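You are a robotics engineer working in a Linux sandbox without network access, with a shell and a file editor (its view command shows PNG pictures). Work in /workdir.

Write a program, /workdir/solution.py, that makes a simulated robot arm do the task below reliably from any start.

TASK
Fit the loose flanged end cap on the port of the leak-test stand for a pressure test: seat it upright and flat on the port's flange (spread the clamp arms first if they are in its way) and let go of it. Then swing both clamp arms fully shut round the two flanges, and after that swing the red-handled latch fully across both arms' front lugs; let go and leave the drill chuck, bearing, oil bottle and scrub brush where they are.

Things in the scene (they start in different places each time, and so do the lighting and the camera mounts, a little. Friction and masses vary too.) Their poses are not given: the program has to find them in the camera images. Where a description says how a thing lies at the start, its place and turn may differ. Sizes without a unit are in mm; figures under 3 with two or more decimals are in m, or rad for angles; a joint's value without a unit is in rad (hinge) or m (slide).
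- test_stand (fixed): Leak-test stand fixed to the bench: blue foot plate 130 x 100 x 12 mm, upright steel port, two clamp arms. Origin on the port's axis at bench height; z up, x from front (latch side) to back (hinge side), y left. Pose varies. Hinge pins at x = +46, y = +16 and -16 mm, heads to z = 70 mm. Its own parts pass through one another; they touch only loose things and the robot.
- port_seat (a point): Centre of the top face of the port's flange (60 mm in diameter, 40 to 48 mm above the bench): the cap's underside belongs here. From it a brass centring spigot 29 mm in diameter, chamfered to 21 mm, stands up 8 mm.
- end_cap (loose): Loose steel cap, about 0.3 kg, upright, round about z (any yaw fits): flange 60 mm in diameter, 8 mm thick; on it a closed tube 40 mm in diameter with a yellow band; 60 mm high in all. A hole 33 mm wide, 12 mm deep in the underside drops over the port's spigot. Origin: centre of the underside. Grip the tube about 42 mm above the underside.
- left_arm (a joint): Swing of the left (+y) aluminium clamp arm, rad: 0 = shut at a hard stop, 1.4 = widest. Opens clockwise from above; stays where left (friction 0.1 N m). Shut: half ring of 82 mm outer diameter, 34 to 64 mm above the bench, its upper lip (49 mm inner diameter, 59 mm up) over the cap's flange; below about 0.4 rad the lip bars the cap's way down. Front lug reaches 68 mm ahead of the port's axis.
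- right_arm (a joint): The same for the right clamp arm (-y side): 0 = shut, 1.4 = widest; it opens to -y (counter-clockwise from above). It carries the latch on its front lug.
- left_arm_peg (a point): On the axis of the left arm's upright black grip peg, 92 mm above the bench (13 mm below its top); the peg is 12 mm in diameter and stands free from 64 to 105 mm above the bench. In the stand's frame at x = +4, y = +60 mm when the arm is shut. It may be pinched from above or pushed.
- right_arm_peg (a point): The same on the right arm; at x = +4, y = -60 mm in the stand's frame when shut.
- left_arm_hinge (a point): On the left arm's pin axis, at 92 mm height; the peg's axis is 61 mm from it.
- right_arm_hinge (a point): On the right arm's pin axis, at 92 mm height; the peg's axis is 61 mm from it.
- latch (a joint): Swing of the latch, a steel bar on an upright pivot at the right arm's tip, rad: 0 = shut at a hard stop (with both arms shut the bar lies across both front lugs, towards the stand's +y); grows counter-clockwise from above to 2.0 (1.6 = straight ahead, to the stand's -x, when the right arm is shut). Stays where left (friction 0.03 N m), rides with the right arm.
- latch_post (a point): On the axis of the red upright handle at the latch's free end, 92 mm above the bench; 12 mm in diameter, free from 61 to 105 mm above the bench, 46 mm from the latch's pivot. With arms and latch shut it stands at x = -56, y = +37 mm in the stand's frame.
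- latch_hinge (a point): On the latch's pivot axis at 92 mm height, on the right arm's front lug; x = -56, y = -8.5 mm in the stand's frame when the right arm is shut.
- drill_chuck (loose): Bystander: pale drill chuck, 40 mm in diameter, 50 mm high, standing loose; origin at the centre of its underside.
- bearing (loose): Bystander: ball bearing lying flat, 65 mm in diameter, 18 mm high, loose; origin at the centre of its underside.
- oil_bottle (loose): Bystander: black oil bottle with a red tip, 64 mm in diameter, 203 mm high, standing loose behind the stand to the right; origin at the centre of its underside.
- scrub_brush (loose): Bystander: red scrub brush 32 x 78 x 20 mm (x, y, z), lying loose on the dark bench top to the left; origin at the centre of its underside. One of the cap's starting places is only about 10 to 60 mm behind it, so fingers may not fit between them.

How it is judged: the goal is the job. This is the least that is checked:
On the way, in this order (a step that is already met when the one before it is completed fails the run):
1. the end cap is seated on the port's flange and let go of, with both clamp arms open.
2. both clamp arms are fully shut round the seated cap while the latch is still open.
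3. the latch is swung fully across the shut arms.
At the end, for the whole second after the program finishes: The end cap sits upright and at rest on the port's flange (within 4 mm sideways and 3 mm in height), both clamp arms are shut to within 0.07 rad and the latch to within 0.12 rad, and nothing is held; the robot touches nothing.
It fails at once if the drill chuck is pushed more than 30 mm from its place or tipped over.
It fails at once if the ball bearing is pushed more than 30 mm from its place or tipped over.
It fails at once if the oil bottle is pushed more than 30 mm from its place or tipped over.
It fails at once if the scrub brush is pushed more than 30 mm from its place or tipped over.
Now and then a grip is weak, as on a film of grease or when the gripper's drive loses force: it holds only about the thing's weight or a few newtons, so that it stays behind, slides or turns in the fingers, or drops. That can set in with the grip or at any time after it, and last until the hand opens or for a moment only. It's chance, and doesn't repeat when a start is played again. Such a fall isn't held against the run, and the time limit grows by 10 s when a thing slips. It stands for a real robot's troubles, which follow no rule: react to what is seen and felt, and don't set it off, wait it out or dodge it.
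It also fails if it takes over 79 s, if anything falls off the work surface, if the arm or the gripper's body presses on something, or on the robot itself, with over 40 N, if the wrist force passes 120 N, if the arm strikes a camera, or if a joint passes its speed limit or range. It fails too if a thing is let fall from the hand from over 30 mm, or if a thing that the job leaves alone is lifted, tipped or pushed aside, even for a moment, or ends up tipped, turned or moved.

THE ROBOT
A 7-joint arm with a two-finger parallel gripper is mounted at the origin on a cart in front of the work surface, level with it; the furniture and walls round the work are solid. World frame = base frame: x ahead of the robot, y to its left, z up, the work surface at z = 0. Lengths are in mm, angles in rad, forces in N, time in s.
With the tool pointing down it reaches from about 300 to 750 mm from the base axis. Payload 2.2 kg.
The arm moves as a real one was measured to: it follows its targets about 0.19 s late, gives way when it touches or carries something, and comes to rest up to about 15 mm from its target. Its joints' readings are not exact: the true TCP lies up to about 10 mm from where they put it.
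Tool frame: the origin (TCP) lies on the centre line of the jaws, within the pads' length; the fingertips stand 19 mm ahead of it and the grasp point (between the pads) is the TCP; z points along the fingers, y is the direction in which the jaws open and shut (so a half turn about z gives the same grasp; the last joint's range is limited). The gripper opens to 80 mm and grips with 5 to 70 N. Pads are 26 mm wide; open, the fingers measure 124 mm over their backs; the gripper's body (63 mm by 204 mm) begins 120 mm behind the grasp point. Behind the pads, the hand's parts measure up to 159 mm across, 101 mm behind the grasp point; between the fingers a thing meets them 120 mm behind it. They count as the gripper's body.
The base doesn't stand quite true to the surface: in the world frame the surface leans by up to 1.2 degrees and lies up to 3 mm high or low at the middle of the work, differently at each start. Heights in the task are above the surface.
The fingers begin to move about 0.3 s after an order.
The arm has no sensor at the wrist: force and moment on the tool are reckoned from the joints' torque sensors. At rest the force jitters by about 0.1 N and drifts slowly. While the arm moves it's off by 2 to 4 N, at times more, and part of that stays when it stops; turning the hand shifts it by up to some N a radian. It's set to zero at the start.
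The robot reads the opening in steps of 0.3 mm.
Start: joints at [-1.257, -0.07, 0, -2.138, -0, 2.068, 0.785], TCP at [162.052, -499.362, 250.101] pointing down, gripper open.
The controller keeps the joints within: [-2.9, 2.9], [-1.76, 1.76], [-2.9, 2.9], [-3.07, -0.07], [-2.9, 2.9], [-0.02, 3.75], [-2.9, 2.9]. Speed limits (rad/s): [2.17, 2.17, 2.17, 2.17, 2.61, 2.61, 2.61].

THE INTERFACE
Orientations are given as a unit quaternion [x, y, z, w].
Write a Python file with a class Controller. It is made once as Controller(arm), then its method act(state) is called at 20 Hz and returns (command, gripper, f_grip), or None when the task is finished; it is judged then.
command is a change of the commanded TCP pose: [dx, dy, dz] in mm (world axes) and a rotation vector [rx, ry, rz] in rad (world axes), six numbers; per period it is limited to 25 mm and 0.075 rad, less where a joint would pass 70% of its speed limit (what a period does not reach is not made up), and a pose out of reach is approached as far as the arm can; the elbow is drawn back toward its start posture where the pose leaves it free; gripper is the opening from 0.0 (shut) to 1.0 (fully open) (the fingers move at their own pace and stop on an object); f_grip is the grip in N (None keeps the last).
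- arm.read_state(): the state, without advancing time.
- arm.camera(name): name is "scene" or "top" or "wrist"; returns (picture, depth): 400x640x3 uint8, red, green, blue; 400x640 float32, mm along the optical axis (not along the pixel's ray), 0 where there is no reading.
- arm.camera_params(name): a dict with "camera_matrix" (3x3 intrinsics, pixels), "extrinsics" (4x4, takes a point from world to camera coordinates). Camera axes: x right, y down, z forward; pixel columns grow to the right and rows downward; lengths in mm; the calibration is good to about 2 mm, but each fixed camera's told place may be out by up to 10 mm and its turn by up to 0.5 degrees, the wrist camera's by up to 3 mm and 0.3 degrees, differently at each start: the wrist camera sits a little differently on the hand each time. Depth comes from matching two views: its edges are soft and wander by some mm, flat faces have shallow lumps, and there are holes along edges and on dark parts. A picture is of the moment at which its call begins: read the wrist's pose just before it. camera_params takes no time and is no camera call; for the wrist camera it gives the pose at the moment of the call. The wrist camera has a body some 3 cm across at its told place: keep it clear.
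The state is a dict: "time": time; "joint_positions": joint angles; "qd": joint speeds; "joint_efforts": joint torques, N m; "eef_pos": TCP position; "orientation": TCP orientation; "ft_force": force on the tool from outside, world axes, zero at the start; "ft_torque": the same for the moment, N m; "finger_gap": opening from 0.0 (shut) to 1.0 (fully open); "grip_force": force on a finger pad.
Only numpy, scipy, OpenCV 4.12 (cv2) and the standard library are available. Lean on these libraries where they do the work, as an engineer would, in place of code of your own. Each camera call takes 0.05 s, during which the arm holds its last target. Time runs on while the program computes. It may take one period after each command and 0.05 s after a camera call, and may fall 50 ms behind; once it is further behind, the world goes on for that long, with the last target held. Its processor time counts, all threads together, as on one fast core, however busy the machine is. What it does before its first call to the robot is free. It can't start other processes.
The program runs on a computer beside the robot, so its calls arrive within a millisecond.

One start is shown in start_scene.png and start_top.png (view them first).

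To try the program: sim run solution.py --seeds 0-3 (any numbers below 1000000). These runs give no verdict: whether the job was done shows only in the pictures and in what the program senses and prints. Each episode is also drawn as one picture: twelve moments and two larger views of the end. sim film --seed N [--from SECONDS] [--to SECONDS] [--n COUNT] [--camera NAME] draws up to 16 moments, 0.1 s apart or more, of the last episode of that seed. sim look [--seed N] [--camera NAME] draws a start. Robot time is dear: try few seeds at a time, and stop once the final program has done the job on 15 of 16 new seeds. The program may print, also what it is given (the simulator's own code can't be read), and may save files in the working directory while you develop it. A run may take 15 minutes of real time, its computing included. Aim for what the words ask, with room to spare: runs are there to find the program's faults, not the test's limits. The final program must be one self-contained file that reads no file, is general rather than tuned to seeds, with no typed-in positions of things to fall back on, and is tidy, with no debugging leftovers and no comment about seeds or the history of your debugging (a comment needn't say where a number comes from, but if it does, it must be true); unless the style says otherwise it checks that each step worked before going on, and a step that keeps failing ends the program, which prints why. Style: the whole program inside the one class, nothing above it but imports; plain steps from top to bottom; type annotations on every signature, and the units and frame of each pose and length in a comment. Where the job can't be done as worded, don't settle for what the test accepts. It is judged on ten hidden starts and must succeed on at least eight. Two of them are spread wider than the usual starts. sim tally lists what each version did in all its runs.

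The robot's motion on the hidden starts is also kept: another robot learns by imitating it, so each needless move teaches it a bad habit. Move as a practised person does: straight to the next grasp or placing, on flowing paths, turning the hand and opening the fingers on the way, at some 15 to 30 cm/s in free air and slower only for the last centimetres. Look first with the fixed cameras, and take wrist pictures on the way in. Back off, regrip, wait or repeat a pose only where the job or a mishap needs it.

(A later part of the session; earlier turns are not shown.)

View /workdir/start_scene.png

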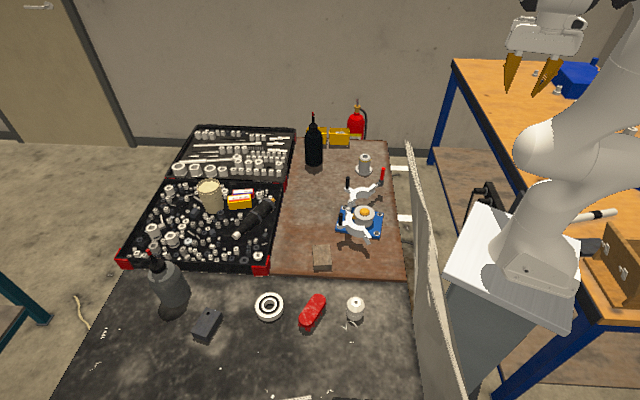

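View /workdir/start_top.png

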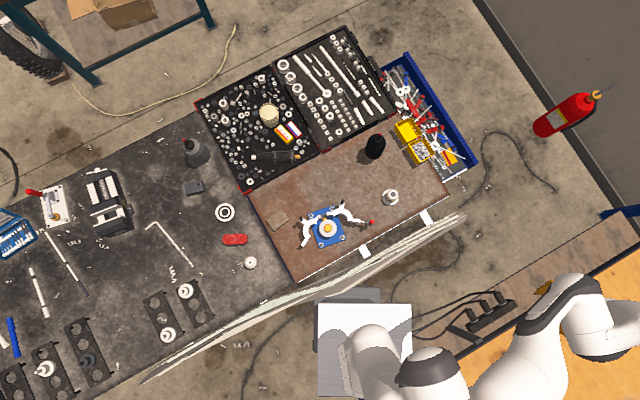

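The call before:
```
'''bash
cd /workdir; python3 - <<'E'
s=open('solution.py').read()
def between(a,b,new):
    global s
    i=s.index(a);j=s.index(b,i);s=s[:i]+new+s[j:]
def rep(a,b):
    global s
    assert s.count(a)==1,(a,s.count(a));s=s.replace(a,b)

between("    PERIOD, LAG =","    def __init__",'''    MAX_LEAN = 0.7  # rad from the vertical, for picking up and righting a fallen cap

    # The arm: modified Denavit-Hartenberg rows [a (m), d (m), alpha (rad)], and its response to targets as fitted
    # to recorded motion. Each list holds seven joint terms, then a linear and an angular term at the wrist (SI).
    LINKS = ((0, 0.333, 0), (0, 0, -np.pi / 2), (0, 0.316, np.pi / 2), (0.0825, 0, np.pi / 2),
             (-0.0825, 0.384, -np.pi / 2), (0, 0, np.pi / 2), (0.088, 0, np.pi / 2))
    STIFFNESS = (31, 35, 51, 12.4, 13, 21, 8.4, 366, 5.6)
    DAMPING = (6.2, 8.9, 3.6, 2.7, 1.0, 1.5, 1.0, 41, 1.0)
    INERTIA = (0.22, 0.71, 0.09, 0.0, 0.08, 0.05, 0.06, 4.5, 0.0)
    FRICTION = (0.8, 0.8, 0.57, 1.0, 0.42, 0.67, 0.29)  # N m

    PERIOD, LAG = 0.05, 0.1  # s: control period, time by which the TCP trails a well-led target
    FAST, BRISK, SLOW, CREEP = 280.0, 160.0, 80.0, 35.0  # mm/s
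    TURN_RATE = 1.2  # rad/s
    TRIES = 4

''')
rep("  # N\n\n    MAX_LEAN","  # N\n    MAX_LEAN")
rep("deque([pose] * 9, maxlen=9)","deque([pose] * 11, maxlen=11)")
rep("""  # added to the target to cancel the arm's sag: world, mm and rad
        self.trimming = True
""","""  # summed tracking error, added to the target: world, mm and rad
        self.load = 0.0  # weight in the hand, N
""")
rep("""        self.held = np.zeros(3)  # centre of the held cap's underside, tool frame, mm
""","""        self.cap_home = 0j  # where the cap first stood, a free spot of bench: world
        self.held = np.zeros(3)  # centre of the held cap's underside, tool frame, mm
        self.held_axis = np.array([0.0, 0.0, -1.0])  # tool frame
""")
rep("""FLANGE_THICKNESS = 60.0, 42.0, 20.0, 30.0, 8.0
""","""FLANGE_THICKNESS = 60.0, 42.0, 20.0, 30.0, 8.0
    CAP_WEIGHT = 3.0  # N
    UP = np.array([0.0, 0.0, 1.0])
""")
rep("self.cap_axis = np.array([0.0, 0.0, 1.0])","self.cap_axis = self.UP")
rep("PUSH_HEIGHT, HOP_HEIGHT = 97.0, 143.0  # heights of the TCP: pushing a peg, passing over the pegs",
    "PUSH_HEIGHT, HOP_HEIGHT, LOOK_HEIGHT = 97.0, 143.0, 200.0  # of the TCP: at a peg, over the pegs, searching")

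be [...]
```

```text
0 0.20s (547.7+36j) -0.337 {'left': 0.978, 'right': 1.091, 'latch': 1.412} [471.  360.    7.1] misfit 10.6 next 22.4 [-1.07  1.77  0.  ] 5302 0.16
1 0.17s (546.3+92.2j) 0.309 {'left': 0.551, 'right': 0.917, 'latch': 1.66} [411.   213.    -3.17] misfit 9.9 next 25.6 [-0.72 -1.29  0.  ] 5328 0.39
2 0.17s (507.1+180.8j) -0.294 {'left': 0.768, 'right': 1.026, 'latch': 1.232} [492.   474.    15.02] misfit 13.8 next 24.5 [-1.92  1.14  0.  ] 5320 0.24
3 0.16s (480.2+97.5j) 0.075 {'left': 0.387, 'right': 0.895, 'latch': 1.392} [ 525.   -132.      2.33] misfit 11.4 next 28.2 [0.7  0.94 0.  ] 5460 -0.69
4 0.18s (538.1+70.7j) -0.308 {'left': 0.808, 'right': 0.923, 'latch': 1.626} [342.   411.    -4.72] misfit 9.5 next 25.5 [0.82 0.79 0.  ] 5405 1.28
5 0.17s (502.1+40.4j) -0.165 {'left': 0.339, 'right': 0.911, 'latch': 1.467} [366.   456.    -0.63] misfit 11.5 next 23.0 [2.53 1.41 0.  ] 5458 -0.84
6 0.18s (522.3+93j) -0.061 {'left': 1.13, 'right': 0.949, 'latch': 1.599} [420.   450.     5.59] misfit 10.1 next 23.2 [0.42 1.83 0.  ] 5364 0.38
7 0.18s (525.7+70.2j) -0.197 {'left': 0.542, 'right': 1.062, 'latch': 1.123} [516.   -96.    -0.88] misfit 11.4 next 24.9 [ 0.12 -0.14  0.  ] 5296 -0.39
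seed 5: ran (21.95 s, 0.2 s of it while the program computed)
  peaks (forces smoothed over 0.04 s; joint_speed as a share of its limit): {'wrist_N': 11.68, 'joint_speed': 0.47}
  printed:
     0.05 stand True (502.4+40.7j) -0.167 [0.329, 0.914, 1.474] tcp [ 162.  -499.2  249.1]
    start (502+41j) -0.17 {'left': 0.33, 'right': 0.91, 'latch': 1.47} [366.  456.   -0.6] [2.6 1.7 0. ]
     2.35 stand True (510.6+31.1j) -0.193 [0.332, 0.934, 1.347] tcp [414.8 -58.6 169.8]
     2.80 stand True (510.5+34.9j) -0.183 [0.335, 0.92, 1.344] tcp [483.   39.9 154. ]
     3.95 stand True (510.2+38.5j) -0.181 [0.711, 0.923, 1.344] tcp [546.6 105.9  97.4]
     5.45 cap guess [373.8 453.8  -0.6] -> (array([374.9, 454.5,   5.8]), array([-0.9, -1.4]), 1776) tcp [414.9 377.1 150.8]
     5.75 cap guess [374.9 454.5   5.8] -> (array([373. , 454.9,   6.4]), array([-0.7, -1.3]), 1851) tcp [379.3 442.6 148.2]
     6.15 cap guess [373.  454.9   6.4] -> (array([371.9, 454.8,   6.5]), array([-0.8, -0.9]), 1796) tcp [375.7 449.9 101.8]
     7.70 cap guess [371.4 453.4  32.7] -> (array([370. , 454.5,  32.8]), array([-0.1, -1. ]), 1582) tcp [371.  453.5  71.9]
     7.70 stand False (510.2+38.5j) -0.181 [0.711, 0.923, 1.344] tcp [371.  453.5  71.9]
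     7.70 held [-0.3 -1.1 39.1] [-0.8  0.6]
     8.85 cap guess [454.  200.4  99.8] -> (array([454.4, 200.9,  99.8]), array([-1.1, -0.5]), 1547) tcp [454.4 199.6 138.8]
     8.85 stand True (507.6+38.6j) -0.178 [0.9, 0.923, 1.344] tcp [454.4 199.6 138.8]
     8.85 held [ 0.2 -1.5 39.1] [-1.3  0.7]
     9.15 cap guess [477.5 129.3 109.6] -> (array([477. , 128.9, 109.6]), array([-0.8, -0.7]), 1536) tcp [477.2 127.8 148.7]
     9.15 stand True (509+37.5j) -0.184 [0.892, 0.928, 1.344] tcp [477.2 127.8 148.7]
     9.15 held [-0.3 -1.  39. ] [-0.8  0.8]
     9.40 cap guess [498.8  63.7 116.8] -> (array([499.1,  64. , 116.8]), array([-1.1, -0.5]), 1557) tcp [498.8  62.5 155.9]
     9.40 stand True (510.4+36.4j) -0.186 [0.893, 0.933, 1.309] tcp [498.8  62.5 155.9]
     9.40 held [-0.1 -1.4 39. ] [-0.8  0.5]
    10.95 stand True (511+36j) -0.174 [0.899, 0.912, 1.348] tcp [507.5  35.2  86.6]
    10.95 cap guess [511.   36.   47.1] -> (array([511.6,  36.2,  47.3]), array([-0.7, -0.6]), 1744) tcp [507.5  35.2  86.6]
    11.20 stand True (511.4+35.6j) -0.167 [0.913, 0.898, 1.35] tcp [512.8  35.5 120.2]
    11.65 stand True (511.1+36.8j) -0.179 [0.899, 0.914, 1.35] tcp [569.6  77.3 145.2]
    14.10 stand True (511.1+37j) -0.18 [0.0, 0.91, 1.35] tcp [545.5  91.8 134.4]
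    14.55 stand True (512.3+36j) -0.188 [0.0, 0.94, 1.35] tcp [562.4  -4.1 141.4]
    17.45 stand True (511.4+33j) -0.16 [0.017, -0.01, 1.35] tcp [462.9  -2.1 136. ]
    17.90 stand True (508.2+33.7j) -0.156 [0.019, -0.005, 1.305] tcp [412.6  21.  140.1]
    No stop was felt behind the latch peg.
    20.55 stand True (509.9+35.6j) -0.176 [0.012, -0.005, -0.0] tcp [434.3  76.9 136.7]
    20.55 cap guess [509.9  35.6  48.2] -> (array([510.8,  33.7,  48.5]), array([-0.9, -0.8]), 1276) tcp [434.3  76.9 136.7]
    Done: cap seated, arms and latch shut.
    data/run_b_502_41.pkl end {'left': 0.012, 'right': -0.005, 'latch': -0.0}
seed 5 drawn, picture: /workdir/pics/film_11_5.png
1 run
 0.00 [ 162.0 -499.2  249.1] v  0 yaw-1.26 err [-0.1 -0.2  0.0] trim [ 0.0  0.0 -0.0] F [0.0 0.0 0.0] gap 80.1/0 0N go_behind:294
 0.35 [ 162.0 -499.1  249.0] v  2 yaw-1.26 err [-0.1 -0.1 -0.0] trim [ 0.0  0.0 -0.0] F [-0.0 -0.6  0.5] gap 80.1/0 0N go_behind:294
 0.45 [ 163.8 -495.5  246.8] v 65 yaw-1.25 err [-0.4 -0.2 -1.7] trim [0.1 0.1 0.2] F [-0.3 -2.5  0.9] gap 80.1/0 0N go_behind:294
 0.55 [ 171.1 -483.9  242.8] v171 yaw-1.22 err [ 0.1 -0.5 -3.4] trim [0.1 0.1 0.6] F [-0.6 -1.4 -0.0] gap 80.1/0 0N go_behind:294
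 0.65 [ 184.5 -463.5  239.8] v266 yaw-1.18 err [ 2.0 -0.3 -2.7] trim [-0.1  0.2  1.1] F [ 0.6 -2.3  1.1] gap 73.9/0 0N go_behind:294
 0.75 [ 200.2 -439.3  238.2] v289 yaw-1.13 err [4.3 0.3 0.1] trim [-0.7  0.2  1.2] F [ 1.1 -0.8  0.5] gap 64.4/0 0N go_behind:294
 0.85 [ 213.7 -415.1  236.1] v274 yaw-1.09 err [4.3 0.7 2.4] trim [-1.4  0.1  0.9] F [ 0.8 -2.1  0.7] gap 54.5/0 0N go_behind:294
 0.95 [ 224.8 -391.1  231.7] v267 yaw-1.04 err [1.9 0.8 2.4] trim [-1.8 -0.0  0.5] F [ 0.8 -1.0  1.0] gap 44.7/0 0N go_behind:294
 1.05 [ 236.1 -367.2  225.5] v273 yaw-0.99 err [-0.4  0.9  0.6] trim [-1.8 -0.2  0.4] F [-1.7 -2.8 -0.1] gap 34.5/0 0N go_behind:294
 1.15 [ 249.2 -343.3  219.4] v281 yaw-0.95 err [-0.8  0.9 -1.1] trim [-1.7 -0.3  0.5] F [ 0.2 -2.9  0.2] gap 24.6/0 0N go_behind:294
 1.25 [ 263.9 -319.4  214.7] v284 yaw-0.90 err [ 0.3  1.0 -1.5] trim [-1.7 -0.4  0.7] F [ 0.0 -0.9 -0.6] gap 14.8/0 0N go_behind:294
 1.35 [ 278.2 -295.7  211.1] v276 yaw-0.84 err [ 1.1  0.8 -0.6] trim [-1.8 -0.6  0.8] F [-0.7 -1.7  0.3] gap 4.9/0 0N go_behind:294
 1.45 [ 291.2 -272.4  207.6] v266 yaw-0.80 err [0.6 0.2 0.3] trim [-1.9 -0.6  0.8] F [ 0.5 -2.0  0.5] gap 0.6/0 0N go_behind:294
 1.55 [ 303.5 -249.1  203.4] v269 yaw-0.76 err [-0.6 -0.2  0.5] trim [-1.9 -0.6  0.7] F [-0.6 -1.0  1.4] gap 0.3/0 0N go_behind:294
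 1.65 [ 316.3 -225.2  198.5] v277 yaw-0.72 err [-1.3 -0.2  0.0] trim [-1.7 -0.6  0.7] F [-1.3 -2.8 -1.2] gap 0.3/0 0N go_behind:294
 1.75 [ 329.7 -201.0  193.6] v280 yaw-0.67 err [-1.5  0.1 -0.5] trim [-1.5 -0.6  0.8] F [-1.1 -3.1  0.9] gap 0.3/0 0N go_behind:294
 1.85 [ 342.6 -177.0  189.9] v272 yaw-0.62 err [-2.1  0.3  0.2] trim [-1.2 -0.6  0.8] F [-0.2 -1.8  0.2] gap 0.3/0 0N go_behind:294
 1.95 [ 355.7 -153.6  186.2] v270 yaw-0.57 err [-2.6 -0.2  0.9] trim [-0.8 -0.6  0.6] F [-1.6 -2.8  1.1] gap 0.3/0 0N go_behind:294
 2.05 [ 368.4 -130.6  180.6] v268 yaw-0.53 err [-3.4 -1.0 -0.3] trim [-0.3 -0.5  0.6] F [-0.1 -2.2 -0.4] gap 0.3/0 0N go_behind:294
 2.15 [ 383.1 -107.7  176.7] v277 yaw-0.48 err [-2.3 -2.0  0.2] trim [ 0.1 -0.3  0.6] F [-1.3 -3.9  0.1] gap 0.3/0 0N go_behind:294
 2.25 [399.4 -84.0 173.8] v293 yaw-0.43 err [ 0.5 -2.1  1.7] trim [0.1 0.1 0.4] F [-1.6 -3.1  0.5] gap 0.3/0 0N go_behind:294
 2.35 [414.8 -58.6 169.8] v301 yaw-0.39 err [ 2.4 -0.6  2.1] trim [-0.4  0.1  0.0] F [-2.2 -2.0  0.7] gap 0.3/0 0N go_behind:297
 2.50 [432.2 -22.4 161.5] v238 yaw-0.32 err [-0.7  0.0  0.3] trim [-0.4 -0.0 -0.1] F [-1.7 -1.3  1.8] gap 0.3/0 0N go_behind:294
 2.60 [445.0  -5.1 157.7] v230 yaw-0.26 err [-3.5 -4.6 -0.1] trim [ 0.0  0.5 -0.0] F [-1.2 -3.7 -0.2] gap 0.3/0 0N go_behind:294
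 2.70 [463.7  15.4 156.0] v292 yaw-0.21 err [-2.2 -4.2  0.9] trim [ 0.4  1.2 -0.1] F [-2.4 -2.5  0.4] gap 0.3/0 0N go_behind:294
 2.80 [483.0  39.9 154.0] v314 yaw-0.16 err [ 0.4 -0.6  1.8] trim [ 0.3  1.3 -0.5] F [-1.0 -4.1  0.9] gap 0.3/0 0N go_behind:297
 2.95 [503.9  75.6 146.5] v247 yaw-0.10 err [0.8 1.4 0.6] trim [ 0.1  1.0 -0.7] F [-1.1 -0.7  0.3] gap 0.3/0 0N push:316
 3.05 [512.1  91.0 139.5] v173 yaw-0.07 err [-0.3 -0.4 -1.0] trim [ 0.1  1.0 -0.6] F [-0.4 -2.8 -1.2] gap 0.3/0 0N push:316
 3.15 [515.8 100.3 131.8] v111 yaw-0.05 err [-0.4  0.0 -1.9] trim [ 0.2  1.1 -0.3] F [-0.0 -3.1  0.3] gap 0.3/0 0N push:316
 3.25 [516.8 104.0 124.1] v 81 yaw-0.05 err [-0.0  1.2 -1.8] trim [ 0.2  0.9 -0.0] F [-2.6 -2.0  0.8] gap 0.3/0 0N push:316
 3.35 [516.8 104.3 116.0] v 81 yaw-0.05 err [ 0.1  1.1 -1.6] trim [0.2 0.7 0.2] F [-1.2 -3.0  1.2] gap 0.3/0 0N push:316
 3.45 [516.7 103.1 108.0] v 80 yaw-0.05 err [-0.1 -0.1 -1.4] trim [0.2 0.7 0.4] F [-1.6 -3.6 -0.6] gap 0.3/0 0N push:316
 3.55 [518.5 102.3 101.4] v 64 yaw-0.06 err [ 0.4 -0.8 -0.9] trim [0.2 0.8 0.6] F [-1.8 -4.3 -0.3] gap 0.3/0 0N push:316
 3.65 [524.6 103.3  98.4] v 75 yaw-0.06 err [1.6 0.0 0.2] trim [-0.0  0.9  0.6] F [-4.8 -3.3  2.5] gap 0.3/0 3N push:316
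 3.75 [530.1 105.1  97.4] v 57 yaw-0.07 err [-1.5  1.5  0.4] trim [0.1 0.7 0.5] F [-5.7 -4.2  1.7] gap 0.3/0 1N push:316
 3.85 [537.5 106.3  97.4] v 80 yaw-0.07 err [-4.7  2.7  0.3] trim [0.7 0.3 0.5] F [-5.7 -2.3  2.1] gap 0.3/0 1N push:316
 3.95 [546.6 105.9  97.4] v 93 yaw-0.07 err [-5.4  3.3 -0.3] trim [ 1.8 -0.3  0.6] F [-5.3 -1.3  0.0] gap 0.3/64 1N pick_cap:145
 4.10 [556.6 101.3 100.9] v 75 yaw-0.07 err [-2.1  0.4 -4.6] trim [ 2.2 -0.5  1.2] F [-2.4 -2.4 -0.3] gap 0.3/64 1N pick_cap:145
 4.20 [557.7  98.7 109.8] v110 yaw-0.07 err [ 0.0 -2.1 -8.1] trim [ 2.2 -0.3  2.3] F [-1.1 -4.2 -2.0] gap 0.3/64 0N pick_cap:145
 4.30 [555.6 101.0 125.1] v168 yaw-0.07 err [ 1.5 -3.8 -5.6] trim [2.0 0.2 3.3] F [-1.2 -4.6  0.7] gap 0.3/64 0N pick_cap:145
 4.40 [548.1 114.7 138.5] v227 yaw-0.05 err [ 1.1 -2.8  0.4] trim [1.8 0.7 3.5] F [ 1.7 -5.6  2.3] gap 6.5/64 0N pick_cap:145
 4.50 [536.7 140.1 145.1] v303 yaw-0.03 err [0.8 1.4 4.5] trim [1.7 0.7 2.9] F [-0.2 -4.2  1.1] gap 16.0/64 0N pick_cap:145
 4.60 [523.7 168.7 145.5] v311 yaw 0.01 err [0.6 4.9 4.0] trim [1.6 0.1 2.3] F [-1.4 -2.3  0.6] gap 25.9/64 0N pick_cap:145
 4.70 [509.3 192.5 142.5] v269 yaw 0.04 err [-0.8  3.6  0.1] trim [ 1.7 -0.6  2.1] F [-1.3 -3.2  0.8] gap 35.7/64 0N pick_cap:145
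 4.80 [495.7 212.3 140.0] v233 yaw 0.07 err [-1.4 -1.8 -3.3] trim [ 1.9 -0.5  2.5] F [-1.4 -3.6 -1.1] gap 45.9/64 0N pick_cap:145
 4.90 [485.1 233.8 140.5] v246 yaw 0.10 err [ 1.0 -5.6 -3.6] trim [1.8 0.2 3.0] F [ 1.0 -4.0  0.5] gap 55.8/64 0N pick_cap:145
 5.00 [472.5 258.6 142.3] v290 yaw 0.13 err [ 1.4 -6.0 -2.6] trim [1.6 1.1 3.5] F [-0.2 -3.4  0.9] gap 62.8/64 0N pick_cap:145
 5.10 [457.2 286.1 145.3] v321 yaw 0.16 err [-1.0 -3.7 -0.6] trim [1.7 1.8 3.7] F [-0.8 -3.2 -0.7] gap 63.8/64 0N pick_cap:145
 5.20 [443.5 315.0 150.3] v321 yaw 0.19 err [-1.6 -0.0  3.6] trim [1.9 1.9 3.3] F [-1.7 -3.5  1.0] gap 64.1/64 0N pick_cap:145
 5.30 [432.0 342.2 153.3] v285 yaw 0.22 err [-0.2  1.9  5.7] trim [2.0 1.7 2.5] F [ 0.0 -3.9 -0.9] gap 64.1/64 0N pick_cap:145
 5.40 [420.8 365.9 152.3] v257 yaw 0.25 err [1.6 0.3 3.9] trim [1.8 1.6 1.8] F [-0.6 -4.4  0.4] gap 64.1/64 0N pick_cap:145
 5.55 [402.0 400.3 148.1] v266 yaw 0.29 err [ 2.2 -2.9 -1.6] trim [1.3 2.1 1.9] F [ 0.4 -3.3 -0.6] gap 64.1/64 0N pick_cap:145
 5.65 [389.9 422.1 147.3] v243 yaw 0.32 err [ 2.3 -5.1 -3.0] trim [1.0 2.8 2.3] F [-1.2 -4.9 -1.5] gap 64.1/64 0N pick_cap:145
 5.75 [379.3 442.6 148.2] v219 yaw 0.34 err [ 0.6 -1.9 -0.6] trim [0.9 2.9 2.3] F [-1.1 -3.9  0.1] gap 64.1/64 0N pick_cap:150
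 5.90 [372.0 459.4 142.5] v 91 yaw 0.35 err [-2.3  6.1  5.4] trim [1.2 2.1 1.6] F [-0.9 -2.8  1.1] gap 64.1/64 0N pick_cap:145
 6.00 [373.2 458.0 129.4] v158 yaw 0.35 err [-0.7  4.4  4.9] trim [1.4 1.3 0.8] F [-1.3 -2.2  1.6] gap 64.1/64 0N pick_cap:145
 6.10 [375.2 452.2 111.0] v198 yaw 0.35 err [ 2.0 -1.5 -0.5] trim [1.2 1.3 0.6] F [-2.6 -4.5  0.6] gap 64.1/64 0N pick_cap:145
 6.25 [375.2 449.1  86.7] v152 yaw 0.34 err [ 2.7 -4.8 -5.5] trim [0.6 2.4 1.7] F [-0.9 -4.4 -1.7] gap 64.1/64 0N pick_cap:155
 6.35 [373.1 452.2  77.2] v 93 yaw 0.35 err [ 0.8 -1.8 -3.0] trim [0.4 2.8 2.3] F [ 0.2 -5.0  0.1] gap 64.1/64 0N pick_cap:155
 6.45 [371.0 456.2  70.8] v 73 yaw 0.35 err [-1.0  2.2  0.7] trim [0.5 2.6 2.3] F [-0.2 -3.5  0.6] gap 64.1/64 0N pick_cap:155
 6.55 [370.2 457.9  64.3] v 69 yaw 0.35 err [-1.3  3.8  2.9] trim [0.7 2.1 2.0] F [-2.3 -4.2  1.0] gap 64.1/64 0N pick_cap:155
 6.65 [371.4 456.5  56.5] v 84 yaw 0.35 err [0.1 2.4 2.3] trim [0.7 1.7 1.6] F [-0.0 -5.4  1.3] gap 64.1/0 0N pick_cap:157
 6.75 [373.8 454.3  49.8] v 67 yaw 0.34 err [ 2.5  0.2 -0.1] trim [0.4 1.5 1.5] F [ 0.5 -3.9  0.5] gap 64.1/0 0N pick_cap:157
 6.85 [374.7 452.9  46.7] v 24 yaw 0.34 err [ 3.5 -1.2 -1.9] trim [-0.1  1.7  1.7] F [-0.8 -4.3 -1.7] gap 64.1/0 0N pick_cap:157
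 6.95 [373.7 453.6  46.5] v 18 yaw 0.34 err [ 2.4 -0.5 -2.1] trim [-0.5  1.8  2.0] F [ 0.3 -2.4 -0.3] gap 64.1/0 0N pick_cap:157
 7.05 [371.7 455.2  46.3] v 25 yaw 0.35 err [ 0.4  1.1 -2.2] trim [-0.6  1.7  2.4] F [-1.2 -4.4 -0.1] gap 57.9/0 0N pick_cap:157
 7.15 [370.4 455.9  45.9] v 10 yaw 0.35 err [-0.9  1.8 -2.6] trim [-0.5  1.4  2.7] F [-0.9 -5.0 -0.4] gap 48.4/0 0N pick_cap:157
 7.25 [371.0 455.0  45.6] v 18 yaw 0.35 err [-0.2  0.9 -2.9] trim [-0.4  1.3  3.2] F [-2.7 -3.5  1.0] gap 38.5/0 6N carry_cap:171
 7.35 [371.9 454.4  45.8] v  8 yaw 0.35 err [ 0.6  0.3 -2.7] trim [-0.5  1.2  3.6] F [-1.8 -4.0 -3.1] gap 37.0/0 45N carry_cap:171
 7.45 [372.5 453.8  47.0] v 18 yaw 0.35 err [ 1.2 -0.3 -2.4] trim [-0.7  1.2  4.0] F [-2.1 -4.3 -4.7] gap 37.0/0 45N carry_cap:171
 7.55 [371.1 452.9  52.2] v 70 yaw 0.35 err [-0.2 -1.2 -2.0] trim [-0.7  1.4  4.3] F [-0.6 -4.0 -5.7] gap 37.0/0 45N carry_cap:171
 7.65 [370.5 453.2  64.0] v133 yaw 0.35 err [-0.7 -0.9 -1.1] trim [-0.6  1.5  4.5] F [-0.8 -4.7 -4.7] gap 37.0/0 45N carry_cap:171
 7.80 [372.1 452.4  88.3] v165 yaw 0.35 err [0.1 0.6 1.5] trim [-0.6  1.5  4.3] F [-1.2 -4.3 -2.9] gap 37.0/0 45N carry_cap:173
 7.90 [373.9 446.2 101.1] v144 yaw 0.34 err [-0.6  1.8  1.9] trim [-0.6  1.3  4.0] F [-2.6 -1.4 -2.0] gap 37.0/0 45N carry_cap:173
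 8.00 [379.4 427.0 108.0] v237 yaw 0.32 err [-1.3  1.3  1.5] trim [-0.4  1.1  3.8] F [-1.3 -1.4 -4.2] gap 37.0/0 45N carry_cap:173
 8.10 [389.4 400.5 111.8] v295 yaw 0.28 err [0.1 0.4 1.0] trim [-0.3  1.0  3.6] F [-1.7 -2.5 -4.6] gap 37.0/0 45N carry_cap:173
 8.20 [400.7 372.5 115.1] v303 yaw 0.25 err [ 2.5 -1.0  0.6] trim [-0.6  1.1  3.5] F [-1.0 -4.1 -4.7] gap 37.0/0 45N carry_cap:173
 8.30 [410.1 345.3 118.8] v285 yaw 0.21 err [ 3.2 -1.9  0.6] trim [-1.1  1.4  3.4] F [-0.1 -3.4 -3.0] gap 37.0/0 45N carry_cap:173
 8.40 [417.3 319.6 122.7] v264 yaw 0.18 err [ 1.5 -1.3  0.8] trim [-1.4  1.6  3.3] F [-0.5 -2.1 -3.5] gap 37.0/0 45N carry_cap:173
 8.50 [424.0 295.0 126.4] v257 yaw 0.15 err [-0.5  0.5  0.8] trim [-1.4  1.6  3.2] F [-0.9 -3.8 -2.1] gap 37.0/0 45N carry_cap:173
 8.60 [431.4 269.2 129.9] v277 yaw 0.11 err [-1.9  1.0  0.5] trim [-1.2  1.5  3.1] F [-2.2 -3.6 -1.9] gap 37.0/0 45N carry_cap:173
 8.70 [439.7 241.2 133.3] v298 yaw 0.08 err [-2.4 -0.7  0.2] trim [-0.8  1.5  3.1] F [-0.8 -3.3 -2.4] gap 37.0/0 45N carry_cap:173
 8.80 [449.4 213.1 136.9] v298 yaw 0.05 err [-1.5 -2.5  0.2] trim [-0.5  1.8  3.0] F [-0.5 -3.3 -3.1] gap 37.0/0 45N carry_cap:173
 8.95 [463.8 174.0 142.4] v274 yaw-0.00 err [-0.3 -2.1  0.1] trim [-0.5  2.4  3.0] F [-1.2 -3.9 -4.3] gap 37.0/0 45N carry_cap:173
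 9.05 [470.7 152.5 145.5] v223 yaw-0.03 err [-1.8  2.7 -0.6] trim [-0.3  2.2  3.1] F [-0.9 -1.6 -2.7] gap 37.0/0 45N carry_cap:173
 9.15 [477.2 127.8 148.7] v269 yaw-0.07 err [-3.1  4.5 -1.4] trim [0.4 1.3 3.4] F [-1.2 -0.7 -1.5] gap 37.0/0 45N carry_cap:180
 9.30 [489.5  85.9 155.2] v284 yaw-0.12 err [-2.2  1.5  0.5] trim [0.8 1.1 3.4] F [-1.3 -3.4 -2.0] gap 37.0/0 45N carry_cap:173
 9.40 [498.8  62.5 155.9] v243 yaw-0.15 err [-0.5  0.8  5.1] trim [0.8 0.9 2.1] F [ 0.9 -3.7 -1.6] gap 37.0/0 45N carry_cap:180
 9.55 [507.8  41.1 137.6] v193 yaw-0.18 err [ 0.7 -0.3  5.8] trim [0.6 1.0 1.2] F [-2.0 -3.7 -3.3] gap 37.0/0 45N seat_cap:190
 9.65 [509.9  36.4 120.8] v169 yaw-0.18 err [ 0.9 -0.4  0.6] trim [0.5 1.1 0.9] F [ 0.3 -2.2 -3.5] gap 37.0/0 45N seat_cap:195
 9.75 [510.2  35.2 107.9] v114 yaw-0.18 err [ 0.4 -0.3 -5.0] trim [0.4 1.1 1.4] F [-0.7 -3.4 -3.9] gap 37.0/0 45N seat_cap:195
 9.85 [510.1  35.5 100.8] v 56 yaw-0.18 err [-0.1  0.4 -5.8] trim [0.4 1.1 2.3] F [-1.4 -3.0 -2.9] gap 37.0/0 45N seat_cap:195
 9.95 [510.6  36.2  98.4] v 18 yaw-0.18 err [ 0.4  1.2 -2.5] trim [0.4 0.9 2.8] F [-0.1 -3.0 -4.1] gap 37.0/0 45N seat_cap:195
10.05 [511.7  36.3  97.5] v 15 yaw-0.18 err [1.5 1.3 1.9] trim [0.2 0.7 2.7] F [-0.4 -2.4 -2.9] gap 37.0/0 45N seat_cap:195
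10.15 [512.3  35.5  94.7] v 37 yaw-0.18 err [2.1 0.5 3.9] trim [-0.1  0.6  2.2] F [-0.1 -3.2 -3.4] gap 37.0/0 45N seat_cap:195
10.25 [511.3  34.8  89.3] v 59 yaw-0.19 err [ 1.1 -0.3  2.6] trim [-0.3  0.6  1.7] F [-3.1 -2.2 -3.7] gap 37.0/0 45N seat_cap:195
10.35 [511.3  35.0  86.4] v 16 yaw-0.19 err [ 1.1 -0.0  2.1] trim [-0.4  0.7  1.5] F [-1.7 -2.0 -0.2] gap 37.0/60 45N let_go:215
10.45 [511.4  35.1  86.3] v  0 yaw-0.19 err [1.2 0.1 2.7] trim [-0.6  0.6  1.1] F [-2.0 -2.2  1.3] gap 37.0/60 45N let_go:215
10.55 [511.4  35.1  86.2] v  0 yaw-0.19 err [1.2 0.1 2.7] trim [-0.8  0.6  0.6] F [-1.3 -2.2  2.0] gap 37.0/60 45N let_go:215
10.65 [511.4  35.1  86.2] v  0 yaw-0.19 err [1.2 0.1 2.7] trim [-0.9  0.6  0.2] F [-1.3 -2.5  1.4] gap 39.1/60 1N seat_cap:203
10.75 [511.3  35.4  86.1] v  3 yaw-0.19 err [1.1 0.4 2.6] trim [-1.1  0.6 -0.2] F [-1.3 -3.1  1.1] gap 47.8/60 0N seat_cap:203
10.85 [509.7  35.7  85.5] v 26 yaw-0.19 err [-0.5  0.7  1.1] trim [-1.1  0.5 -0.4] F [-1.1 -2.7  1.9] gap 57.0/60 0N seat_cap:203
10.95 [507.5  35.2  86.6] v 31 yaw-0.18 err [-2.8  0.2 -3.0] trim [-0.6  0.5  0.3] F [-0.4 -2.5 -1.6] gap 59.8/60 0N go_behind:291
11.10 [510.4  34.4 102.7] v143 yaw-0.18 err [ 0.2 -0.6 -6.3] trim [-0.5  0.6  1.3] F [-0.5 -3.1 -0.8] gap 60.1/60 0N go_behind:291
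11.20 [512.8  35.5 120.2] v188 yaw-0.18 err [ 1.7 -0.2 -4.5] trim [-0.8  0.5  2.0] F [-0.6 -3.0  1.0] gap 60.1/0 0N go_behind:297
11.35 [520.4  43.9 142.7] v148 yaw-0.16 err [-1.2  0.7  2.8] trim [-0.7  0.5  1.7] F [-0.5 -2.8 -0.9] gap 60.1/0 0N go_behind:294
11.45 [531.0  52.8 148.5] v168 yaw-0.12 err [-5.3 -0.8  5.8] trim [-0.0  0.5  0.9] F [-2.6 -4.5  1.3] gap 60.1/0 0N go_behind:294
11.55 [549.2  64.6 148.5] v228 yaw-0.08 err [-4.5 -1.1  5.4] trim [0.7 0.7 0.1] F [-1.0 -3.3  1.6] gap 53.9/0 0N go_behind:294
11.65 [569.6  77.3 145.2] v243 yaw-0.04 err [-1.6 -0.6  1.8] trim [ 1.0  0.8 -0.1] F [-0.1 -2.9 -0.1] gap 44.4/0 0N go_behind:297
11.80 [594.6  93.9 138.2] v172 yaw 0.02 err [ 0.4 -0.5 -4.3] trim [0.9 0.9 0.4] F [-1.2 -2.1 -0.1] gap 29.6/0 0N push:308
11.90 [602.6  99.7 133.6] v 91 yaw 0.04 err [-0.2 -1.0 -5.2] trim [0.9 1.0 1.1] F [ 0.7 -1.9 -0.1] gap 19.7/0 0N push:308
12.00 [606.8 101.9 130.1] v 51 yaw 0.05 err [ 1.5 -1.0 -2.3] trim [0.8 1.2 1.6] F [-0.5 -3.4  1.2] gap 9.6/0 0N push:308
12.10 [607.9 102.1 126.0] v 46 yaw 0.05 err [ 2.6 -1.2  1.2] trim [0.4 1.3 1.6] F [-0.5 -3.0  0.8] gap 1.5/0 0N push:308
12.20 [606.4 101.7 119.2] v 78 yaw 0.05 err [ 1.0 -1.6  2.0] trim [0.2 1.5 1.3] F [-1.0 -2.0  1.9] gap 0.3/0 0N push:308
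12.30 [604.1 101.5 110.1] v 96 yaw 0.05 err [-1.2 -1.8  0.6] trim [0.3 1.8 1.1] F [-2.0 -3.2  0.0] gap 0.3/0 0N push:308
12.40 [601.9 101.8 101.5] v 84 yaw 0.05 err [-1.9 -1.6 -1.5] trim [0.6 2.1 1.3] F [ 0.3 -4.4 -0.4] gap 0.3/0 0N push:308
12.50 [597.8 103.1  96.5] v 63 yaw 0.05 err [-1.3 -0.7 -2.7] trim [0.8 2.2 1.6] F [-0.7 -3.8 -0.6] gap 0.3/0 0N push:308
12.60 [592.6 105.3  95.6] v 49 yaw 0.07 err [ 1.8  0.4 -2.2] trim [0.7 2.2 2.0] F [ 2.0 -4.8  0.4] gap 0.3/0 1N push:308
12.70 [586.6 107.1  96.8] v 70 yaw 0.10 err [ 5.5  1.0 -0.9] trim [-0.0  2.1  2.2] F [ 1.8 -2.2 -1.5] gap 0.3/0 1N push:310
12.80 [577.6 108.3  97.4] v 98 yaw 0.13 err [ 6.4  1.8 -0.0] trim [-1.0  1.8  2.2] F [ 2.1 -2.8  0.3] gap 0.3/0 2N push:310
12.90 [566.1 108.3  97.6] v118 yaw 0.17 err [4.8 2.8 0.3] trim [-1.8  1.4  2.2] F [ 2.7 -1.5 -1.2] gap 0.3/0 1N push:310
13.00 [554.6 106.3  97.6] v115 yaw 0.20 err [2.5 3.2 0.5] trim [-2.2  1.0  2.1] F [ 0.5 -2.9 -1.7] gap 0.3/0 1N push:310
13.10 [545.5 103.2  97.5] v 88 yaw 0.22 err [0.9 2.8 0.4] trim [-2.4  0.5  2.1] F [ 0.2 -2.9 -1.4] gap 0.3/0 1N push:310
13.20 [541.4 101.0  97.7] v 23 yaw 0.23 err [2.1 2.4 0.8] trim [-2.6  0.2  2.0] F [ 4.3 -1.2 -0.7] gap 0.3/0 2N push:310
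13.30 [541.2 100.9  97.9] v  1 yaw 0.24 err [5.2 3.2 1.0] trim [-3.3 -0.3  1.8] F [ 4.9 -2.4 -0.7] gap 0.3/0 3N push:310
13.40 [541.1 100.8  98.0] v  1 yaw 0.24 err [6.8 3.6 1.0] trim [-4.3 -0.8  1.7] F [ 6.6 -2.1 -2.1] gap 0.3/0 3N push:310
13.50 [541.1 100.8  98.0] v  0 yaw 0.24 err [7.3 3.7 1.0] trim [-5.3 -1.4  1.5] F [ 6.5 -2.3 -2.4] gap 0.3/0 3N push:316
13.60 [541.1 100.8  98.0] v  0 yaw 0.24 err [7.2 3.7 1.0] trim [-6.4 -1.9  1.4] F [ 6.4 -2.1 -2.5] gap 0.3/0 3N push:316
13.70 [541.2 100.8  98.3] v  4 yaw 0.24 err [5.5 3.2 0.7] trim [-7.3 -2.4  1.2] F [ 5.4 -2.3 -4.7] gap 0.3/0 3N go_behind:291
13.80 [541.7 100.6 100.3] v 30 yaw 0.24 err [ 1.3  1.9 -1.0] trim [-7.7 -2.8  1.3] F [ 2.9 -2.2 -3.2] gap 0.3/0 1N go_behind:291
13.90 [542.3 100.0 107.6] v 88 yaw 0.24 err [-3.4 -0.1 -3.5] trim [-7.4 -2.8  1.7] F [-0.3 -4.2 -1.1] gap 0.3/0 0N go_behind:294
14.00 [543.0  98.5 120.8] v143 yaw 0.23 err [-6.0 -1.0 -3.7] trim [-6.5 -2.7  2.3] F [-0.5 -1.7  0.7] gap 0.3/0 0N go_behind:294
14.10 [545.5  91.8 134.4] v158 yaw 0.20 err [-5.9 -1.0 -0.4] trim [-5.3 -2.4  2.3] F [-2.1  0.0  1.0] gap 0.3/0 0N go_behind:297
14.25 [551.8  66.6 143.5] v197 yaw 0.11 err [-4.3 -0.2  3.8] trim [-4.6 -2.4  1.7] F [-0.6 -1.8  1.1] gap 0.3/0 0N go_behind:294
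14.35 [554.3  44.3 143.3] v235 yaw 0.02 err [-5.5 -0.0  2.9] trim [-3.9 -2.4  1.2] F [-0.7 -2.6  0.2] gap 0.3/0 0N go_behind:294
14.45 [557.3  19.8 142.1] v247 yaw-0.08 err [-6.1 -1.7  1.2] trim [-3.0 -2.2  1.0] F [-1.4 -2.2  0.4] gap 0.3/0 0N go_behind:294
14.55 [562.4  -4.1 141.4] v242 yaw-0.17 err [-4.8 -2.9 -0.2] trim [-2.0 -1.6  1.0] F [-1.4 -3.5 -0.3] gap 0.3/0 0N go_behind:297
14.70 [570.9 -35.2 141.3] v188 yaw-0.29 err [-1.9 -1.1 -0.5] trim [-1.6 -1.4  1.1] F [-0.2 -4.1  0.4] gap 0.3/0 0N push:308
14.80 [574.7 -48.9 139.6] v132 yaw-0.35 err [-1.3  1.0  0.3] trim [-1.4 -1.5  1.1] F [-1.3 -2.4  1.3] gap 0.3/0 0N push:308
14.90 [578.3 -57.4 134.5] v 98 yaw-0.38 err [ 0.2 -0.0  1.1] trim [-1.4 -1.5  1.0] F [-0.7 -3.5  0.7] gap 0.3/0 0N push:308
15.00 [579.5 -61.3 125.9] v 97 yaw-0.39 err [ 0.4 -2.5  0.7] trim [-1.5 -1.2  0.8] F [-0.3 -3.0  0.6] gap 0.3/0 0N push:308
15.10 [578.3 -61.8 115.5] v106 yaw-0.39 err [-1.1 -2.9 -1.2] trim [-1.4 -0.8  0.9] F [-1.6 -2.6 -1.2] gap 0.3/0 0N push:308
15.20 [576.8 -60.1 105.9] v 94 yaw-0.38 err [-2.4 -1.1 -2.6] trim [-1.1 -0.6  1.3] F [-2.4 -2.2  0.5] gap 0.3/0 0N push:308
15.30 [575.7 -57.9  99.0] v 64 yaw-0.38 err [-2.3  0.7 -2.3] trim [-0.7 -0.6  1.6] F [ 0.0 -2.4 -0.7] gap 0.3/0 0N push:308
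15.40 [572.6 -56.9  95.6] v 47 yaw-0.38 err [-0.9  0.6 -1.5] trim [-0.5 -0.7  1.9] F [ 0.4 -2.8 -0.1] gap 0.3/0 0N push:308
15.50 [567.6 -56.7  95.3] v 44 yaw-0.39 err [ 2.4 -0.8 -0.4] trim [-0.7 -0.7  2.0] F [ 2.3 -4.6 -0.6] gap 0.3/0 1N push:308
15.60 [560.0 -56.7  95.6] v 84 yaw-0.43 err [ 5.0 -2.8  0.2] trim [-1.4 -0.3  2.0] F [ 2.1 -4.1 -1.2] gap 0.3/0 2N push:310
15.70 [549.5 -55.6  95.5] v110 yaw-0.47 err [ 4.5 -4.7  0.2] trim [-2.1  0.3  2.0] F [ 0.9 -4.9 -0.9] gap 0.3/0 1N push:310
15.80 [538.0 -52.1  95.5] v122 yaw-0.52 err [ 2.4 -5.6  0.2] trim [-2.5  1.2  1.9] F [ 1.7 -3.9 -0.9] gap 0.3/0 1N push:310
15.90 [527.8 -46.0  95.5] v113 yaw-0.56 err [ 0.5 -5.1  0.4] trim [-2.6  2.0  1.9] F [-0.7 -4.7 -1.4] gap 0.3/0 1N push:310
16.00 [519.9 -39.2  95.4] v 97 yaw-0.59 err [-0.9 -3.7  0.3] trim [-2.5  2.6  1.8] F [-0.9 -5.7  0.6] gap 0.3/0 1N push:310
16.10 [520.5 -37.0  96.7] v 66 yaw-0.60 err [ 4.0 -5.1  1.6] trim [-2.8  3.2  1.7] F [ 0.3 -3.3  2.2] gap 0.3/0 0N push:310
16.20 [519.6 -35.8  96.7] v  2 yaw-0.61 err [ 5.8 -5.9  1.6] trim [-3.6  4.0  1.4] F [ 5.9 -7.3 -2.2] gap 0.3/0 4N push:310
16.30 [519.5 -35.7  96.6] v  0 yaw-0.61 err [ 7.2 -6.9  1.6] trim [-4.6  5.0  1.2] F [ 6.7 -7.9 -1.3] gap 0.3/0 4N push:316
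16.40 [519.5 -35.6  96.6] v  0 yaw-0.61 err [ 7.6 -7.1  1.5] trim [-5.7  6.1  1.0] F [ 6.7 -8.9 -1.7] gap 0.3/0 4N push:316
16.50 [519.6 -35.8  96.9] v  4 yaw-0.61 err [ 6.1 -6.2  1.2] trim [-6.7  7.1  0.8] F [ 7.7 -7.8 -4.4] gap 0.3/0 4N go_behind:291
16.60 [520.0 -35.9  98.3] v 23 yaw-0.61 err [ 2.6 -3.6 -1.1] trim [-7.3  7.7  0.8] F [ 5.2 -2.9 -4.1] gap 0.3/0 3N go_behind:291
16.70 [520.7 -35.4 105.1] v 84 yaw-0.60 err [-1.2  0.1 -4.0] trim [-7.2  7.8  1.3] F [ 1.5 -3.1 -3.7] gap 0.3/0 1N go_behind:294
16.80 [521.0 -34.7 117.8] v137 yaw-0.59 err [-3.0  2.2 -4.7] trim [-6.8  7.5  2.0] F [ 2.3 -3.4 -1.9] gap 0.3/0 1N go_behind:294
16.90 [516.7 -32.6 130.6] v139 yaw-0.55 err [-4.8  3.1 -2.2] trim [-6.2  7.1  2.5] F [ 0.3 -1.2  1.2] gap 0.3/0 0N go_behind:294
17.00 [507.6 -27.2 138.0] v124 yaw-0.47 err [-6.7  4.4  1.2] trim [-5.3  6.5  2.4] F [-0.7 -2.3  1.8] gap 0.3/0 0N go_behind:294
17.10 [499.9 -21.1 140.5] v 93 yaw-0.37 err [-4.1  4.6  2.9] trim [-4.5  5.8  2.0] F [ 0.8 -2.4  1.7] gap 0.3/0 0N go_behind:294
17.20 [491.7 -16.4 139.5] v 99 yaw-0.25 err [-1.4  3.1  1.8] trim [-4.2  5.3  1.7] F [-0.6 -1.8 -0.1] gap 0.3/0 0N go_behind:294
17.30 [480.6 -12.0 137.0] v128 yaw-0.13 err [-1.6  1.3 -0.9] trim [-4.0  5.0  1.7] F [-1.0 -3.1  0.2] gap 0.3/0 0N go_behind:294
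17.40 [468.5  -5.8 135.7] v136 yaw-0.01 err [-2.8  1.3 -2.4] trim [-3.6  4.8  2.1] F [-0.4 -3.9 -0.3] gap 0.3/0 0N go_behind:294
17.55 [452.9   5.5 138.0] v127 yaw 0.16 err [-2.0  3.2 -0.4] trim [-3.1  4.2  2.3] F [-2.0 -4.8  0.2] gap 0.3/0 0N go_behind:294
17.65 [443.9  11.0 140.4] v107 yaw 0.25 err [-0.1  3.0  1.7] trim [-3.0  3.7  2.1] F [-0.1 -4.4  0.0] gap 0.3/0 0N go_behind:294
17.75 [432.1  14.8 141.1] v128 yaw 0.38 err [-0.8  2.0  1.9] trim [-2.9  3.4  1.8] F [ 0.2 -3.5 -0.6] gap 0.3/0 0N go_behind:294
17.85 [419.0  18.6 140.5] v138 yaw 0.51 err [-2.8  1.3  0.7] trim [-2.6  3.2  1.7] F [ 0.8 -5.7  0.5] gap 0.3/0 0N go_behind:294
18.00 [402.0  26.8 139.7] v121 yaw 0.69 err [-4.2  1.7  0.1] trim [-1.6  2.9  1.7] F [-1.7 -6.2 -0.9] gap 0.3/0 0N push:308
18.10 [396.2  31.6 138.7] v 63 yaw 0.77 err [-1.9  1.9  1.1] trim [-1.3  2.6  1.6] F [-0.3 -4.7  0.9] gap 0.3/0 0N push:308
18.20 [393.0  34.2 134.1] v 67 yaw 0.81 err [-0.7  1.8  1.4] trim [-1.1  2.3  1.4] F [-1.4 -5.7  1.7] gap 0.3/0 0N push:308
18.30 [390.2  34.9 126.4] v 86 yaw 0.81 err [-1.6  1.3  0.7] trim [-1.0  2.1  1.2] F [-0.0 -4.7  0.3] gap 0.3/0 0N push:308
18.40 [388.8  34.4 117.7] v 88 yaw 0.81 err [-2.2  0.4 -0.5] trim [-0.6  2.0  1.3] F [-0.7 -5.7  1.1] gap 0.3/0 0N push:308
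18.50 [389.1  33.9 109.4] v 80 yaw 0.81 err [-2.0 -0.1 -1.1] trim [-0.3  2.0  1.4] F [-0.8 -6.2  0.9] gap 0.3/0 0N push:308
18.60 [390.3  33.9 102.4] v 67 yaw 0.81 err [-0.9 -0.4 -0.9] trim [-0.1  2.0  1.6] F [-0.1 -5.2  0.5] gap 0.3/0 0N push:308
18.70 [392.9  35.3  97.6] v 53 yaw 0.78 err [ 0.1 -1.2 -0.4] trim [-0.1  2.2  1.6] F [ 0.2 -5.5  0.2] gap 0.3/0 0N push:308
18.80 [397.9  40.4  96.5] v 82 yaw 0.74 err [ 1.5 -1.5  0.8] trim [-0.3  2.4  1.6] F [-0.9 -7.0  0.2] gap 0.3/0 0N push:308
18.90 [402.5  48.2  96.3] v 91 yaw 0.68 err [ 1.0 -1.4  0.8] trim [-0.5  2.6  1.4] F [-1.7 -6.6  2.0] gap 0.3/0 1N push:308
19.00 [406.0  55.7  95.5] v 79 yaw 0.59 err [-1.4 -2.1 -0.1] trim [-0.4  2.9  1.4] F [-2.5 -5.0  0.2] gap 0.3/0 1N push:310
19.10 [411.1  61.7  95.1] v 81 yaw 0.49 err [-3.3 -3.3 -0.7] trim [0.1 3.4 1.5] F [-2.3 -4.6 -1.0] gap 0.3/0 1N push:310
19.20 [419.2  66.9  95.3] v101 yaw 0.39 err [-3.6 -3.6 -0.6] trim [0.6 3.9 1.6] F [-2.6 -4.5  0.9] gap 0.3/0 1N push:310
19.30 [429.0  71.7  95.8] v109 yaw 0.29 err [-2.8 -2.4 -0.3] trim [1.1 4.3 1.7] F [-1.0 -4.7  0.9] gap 0.3/0 1N push:310
19.40 [438.0  75.1  95.8] v 90 yaw 0.22 err [-1.7 -0.9 -0.3] trim [1.4 4.5 1.7] F [-2.2 -5.6  1.7] gap 0.3/0 1N push:310
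19.50 [443.7  76.7  95.5] v 45 yaw 0.18 err [-1.4 -0.2 -0.7] trim [1.6 4.6 1.8] F [-6.8 -5.8  4.1] gap 0.3/0 4N push:310
19.60 [443.4  76.9  94.7] v  4 yaw 0.18 err [-5.0 -0.6 -1.5] trim [2.2 4.6 2.0] F [-4.7 -5.5  3.3] gap 0.3/0 3N push:310
19.70 [443.5  76.9  94.8] v  0 yaw 0.18 err [-6.7 -0.9 -1.4] trim [3.2 4.8 2.2] F [-5.1 -5.6  3.5] gap 0.3/0 3N push:310
19.80 [443.6  76.9  94.8] v  0 yaw 0.18 err [-7.2 -1.0 -1.4] trim [4.2 4.9 2.4] F [-4.9 -5.4  4.1] gap 0.3/0 3N push:316
19.90 [443.6  76.9  94.8] v  0 yaw 0.18 err [-7.3 -1.0 -1.4] trim [5.3 5.1 2.6] F [-5.6 -5.8  3.5] gap 0.3/0 3N push:316
20.00 [443.5  76.9  94.9] v  2 yaw 0.18 err [-6.7 -0.9 -1.5] trim [6.4 5.2 2.9] F [-3.7 -5.8  2.3] gap 0.3/0 2N push:316
20.10 [442.9  77.1  96.6] v 27 yaw 0.18 err [-3.8 -0.1 -1.5] trim [7.1 5.3 3.1] F [-1.2 -3.9 -2.1] gap 0.3/0 0N shut_latch:275
20.20 [443.1  78.0 103.5] v 81 yaw 0.18 err [ 1.8  1.8 -1.2] trim [7.0 5.1 3.3] F [-2.2 -4.6 -2.5] gap 0.3/0 1N shut_latch:275
20.30 [442.3  78.5 115.5] v132 yaw 0.19 err [ 5.6  3.1 -1.0] trim [6.3 4.7 3.4] F [-1.0 -3.9 -0.2] gap 0.3/0 0N shut_latch:275
20.40 [439.6  77.9 128.4] v125 yaw 0.19 err [4.8 2.9 0.6] trim [5.5 4.2 3.4] F [-0.9 -4.3  1.2] gap 0.3/0 0N shut_latch:275
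20.50 [435.6  77.1 135.5] v 66 yaw 0.19 err [1.3 2.3 2.3] trim [5.2 3.8 3.1] F [-0.3 -3.9  0.3] gap 0.3/0 0N shut_latch:275
```

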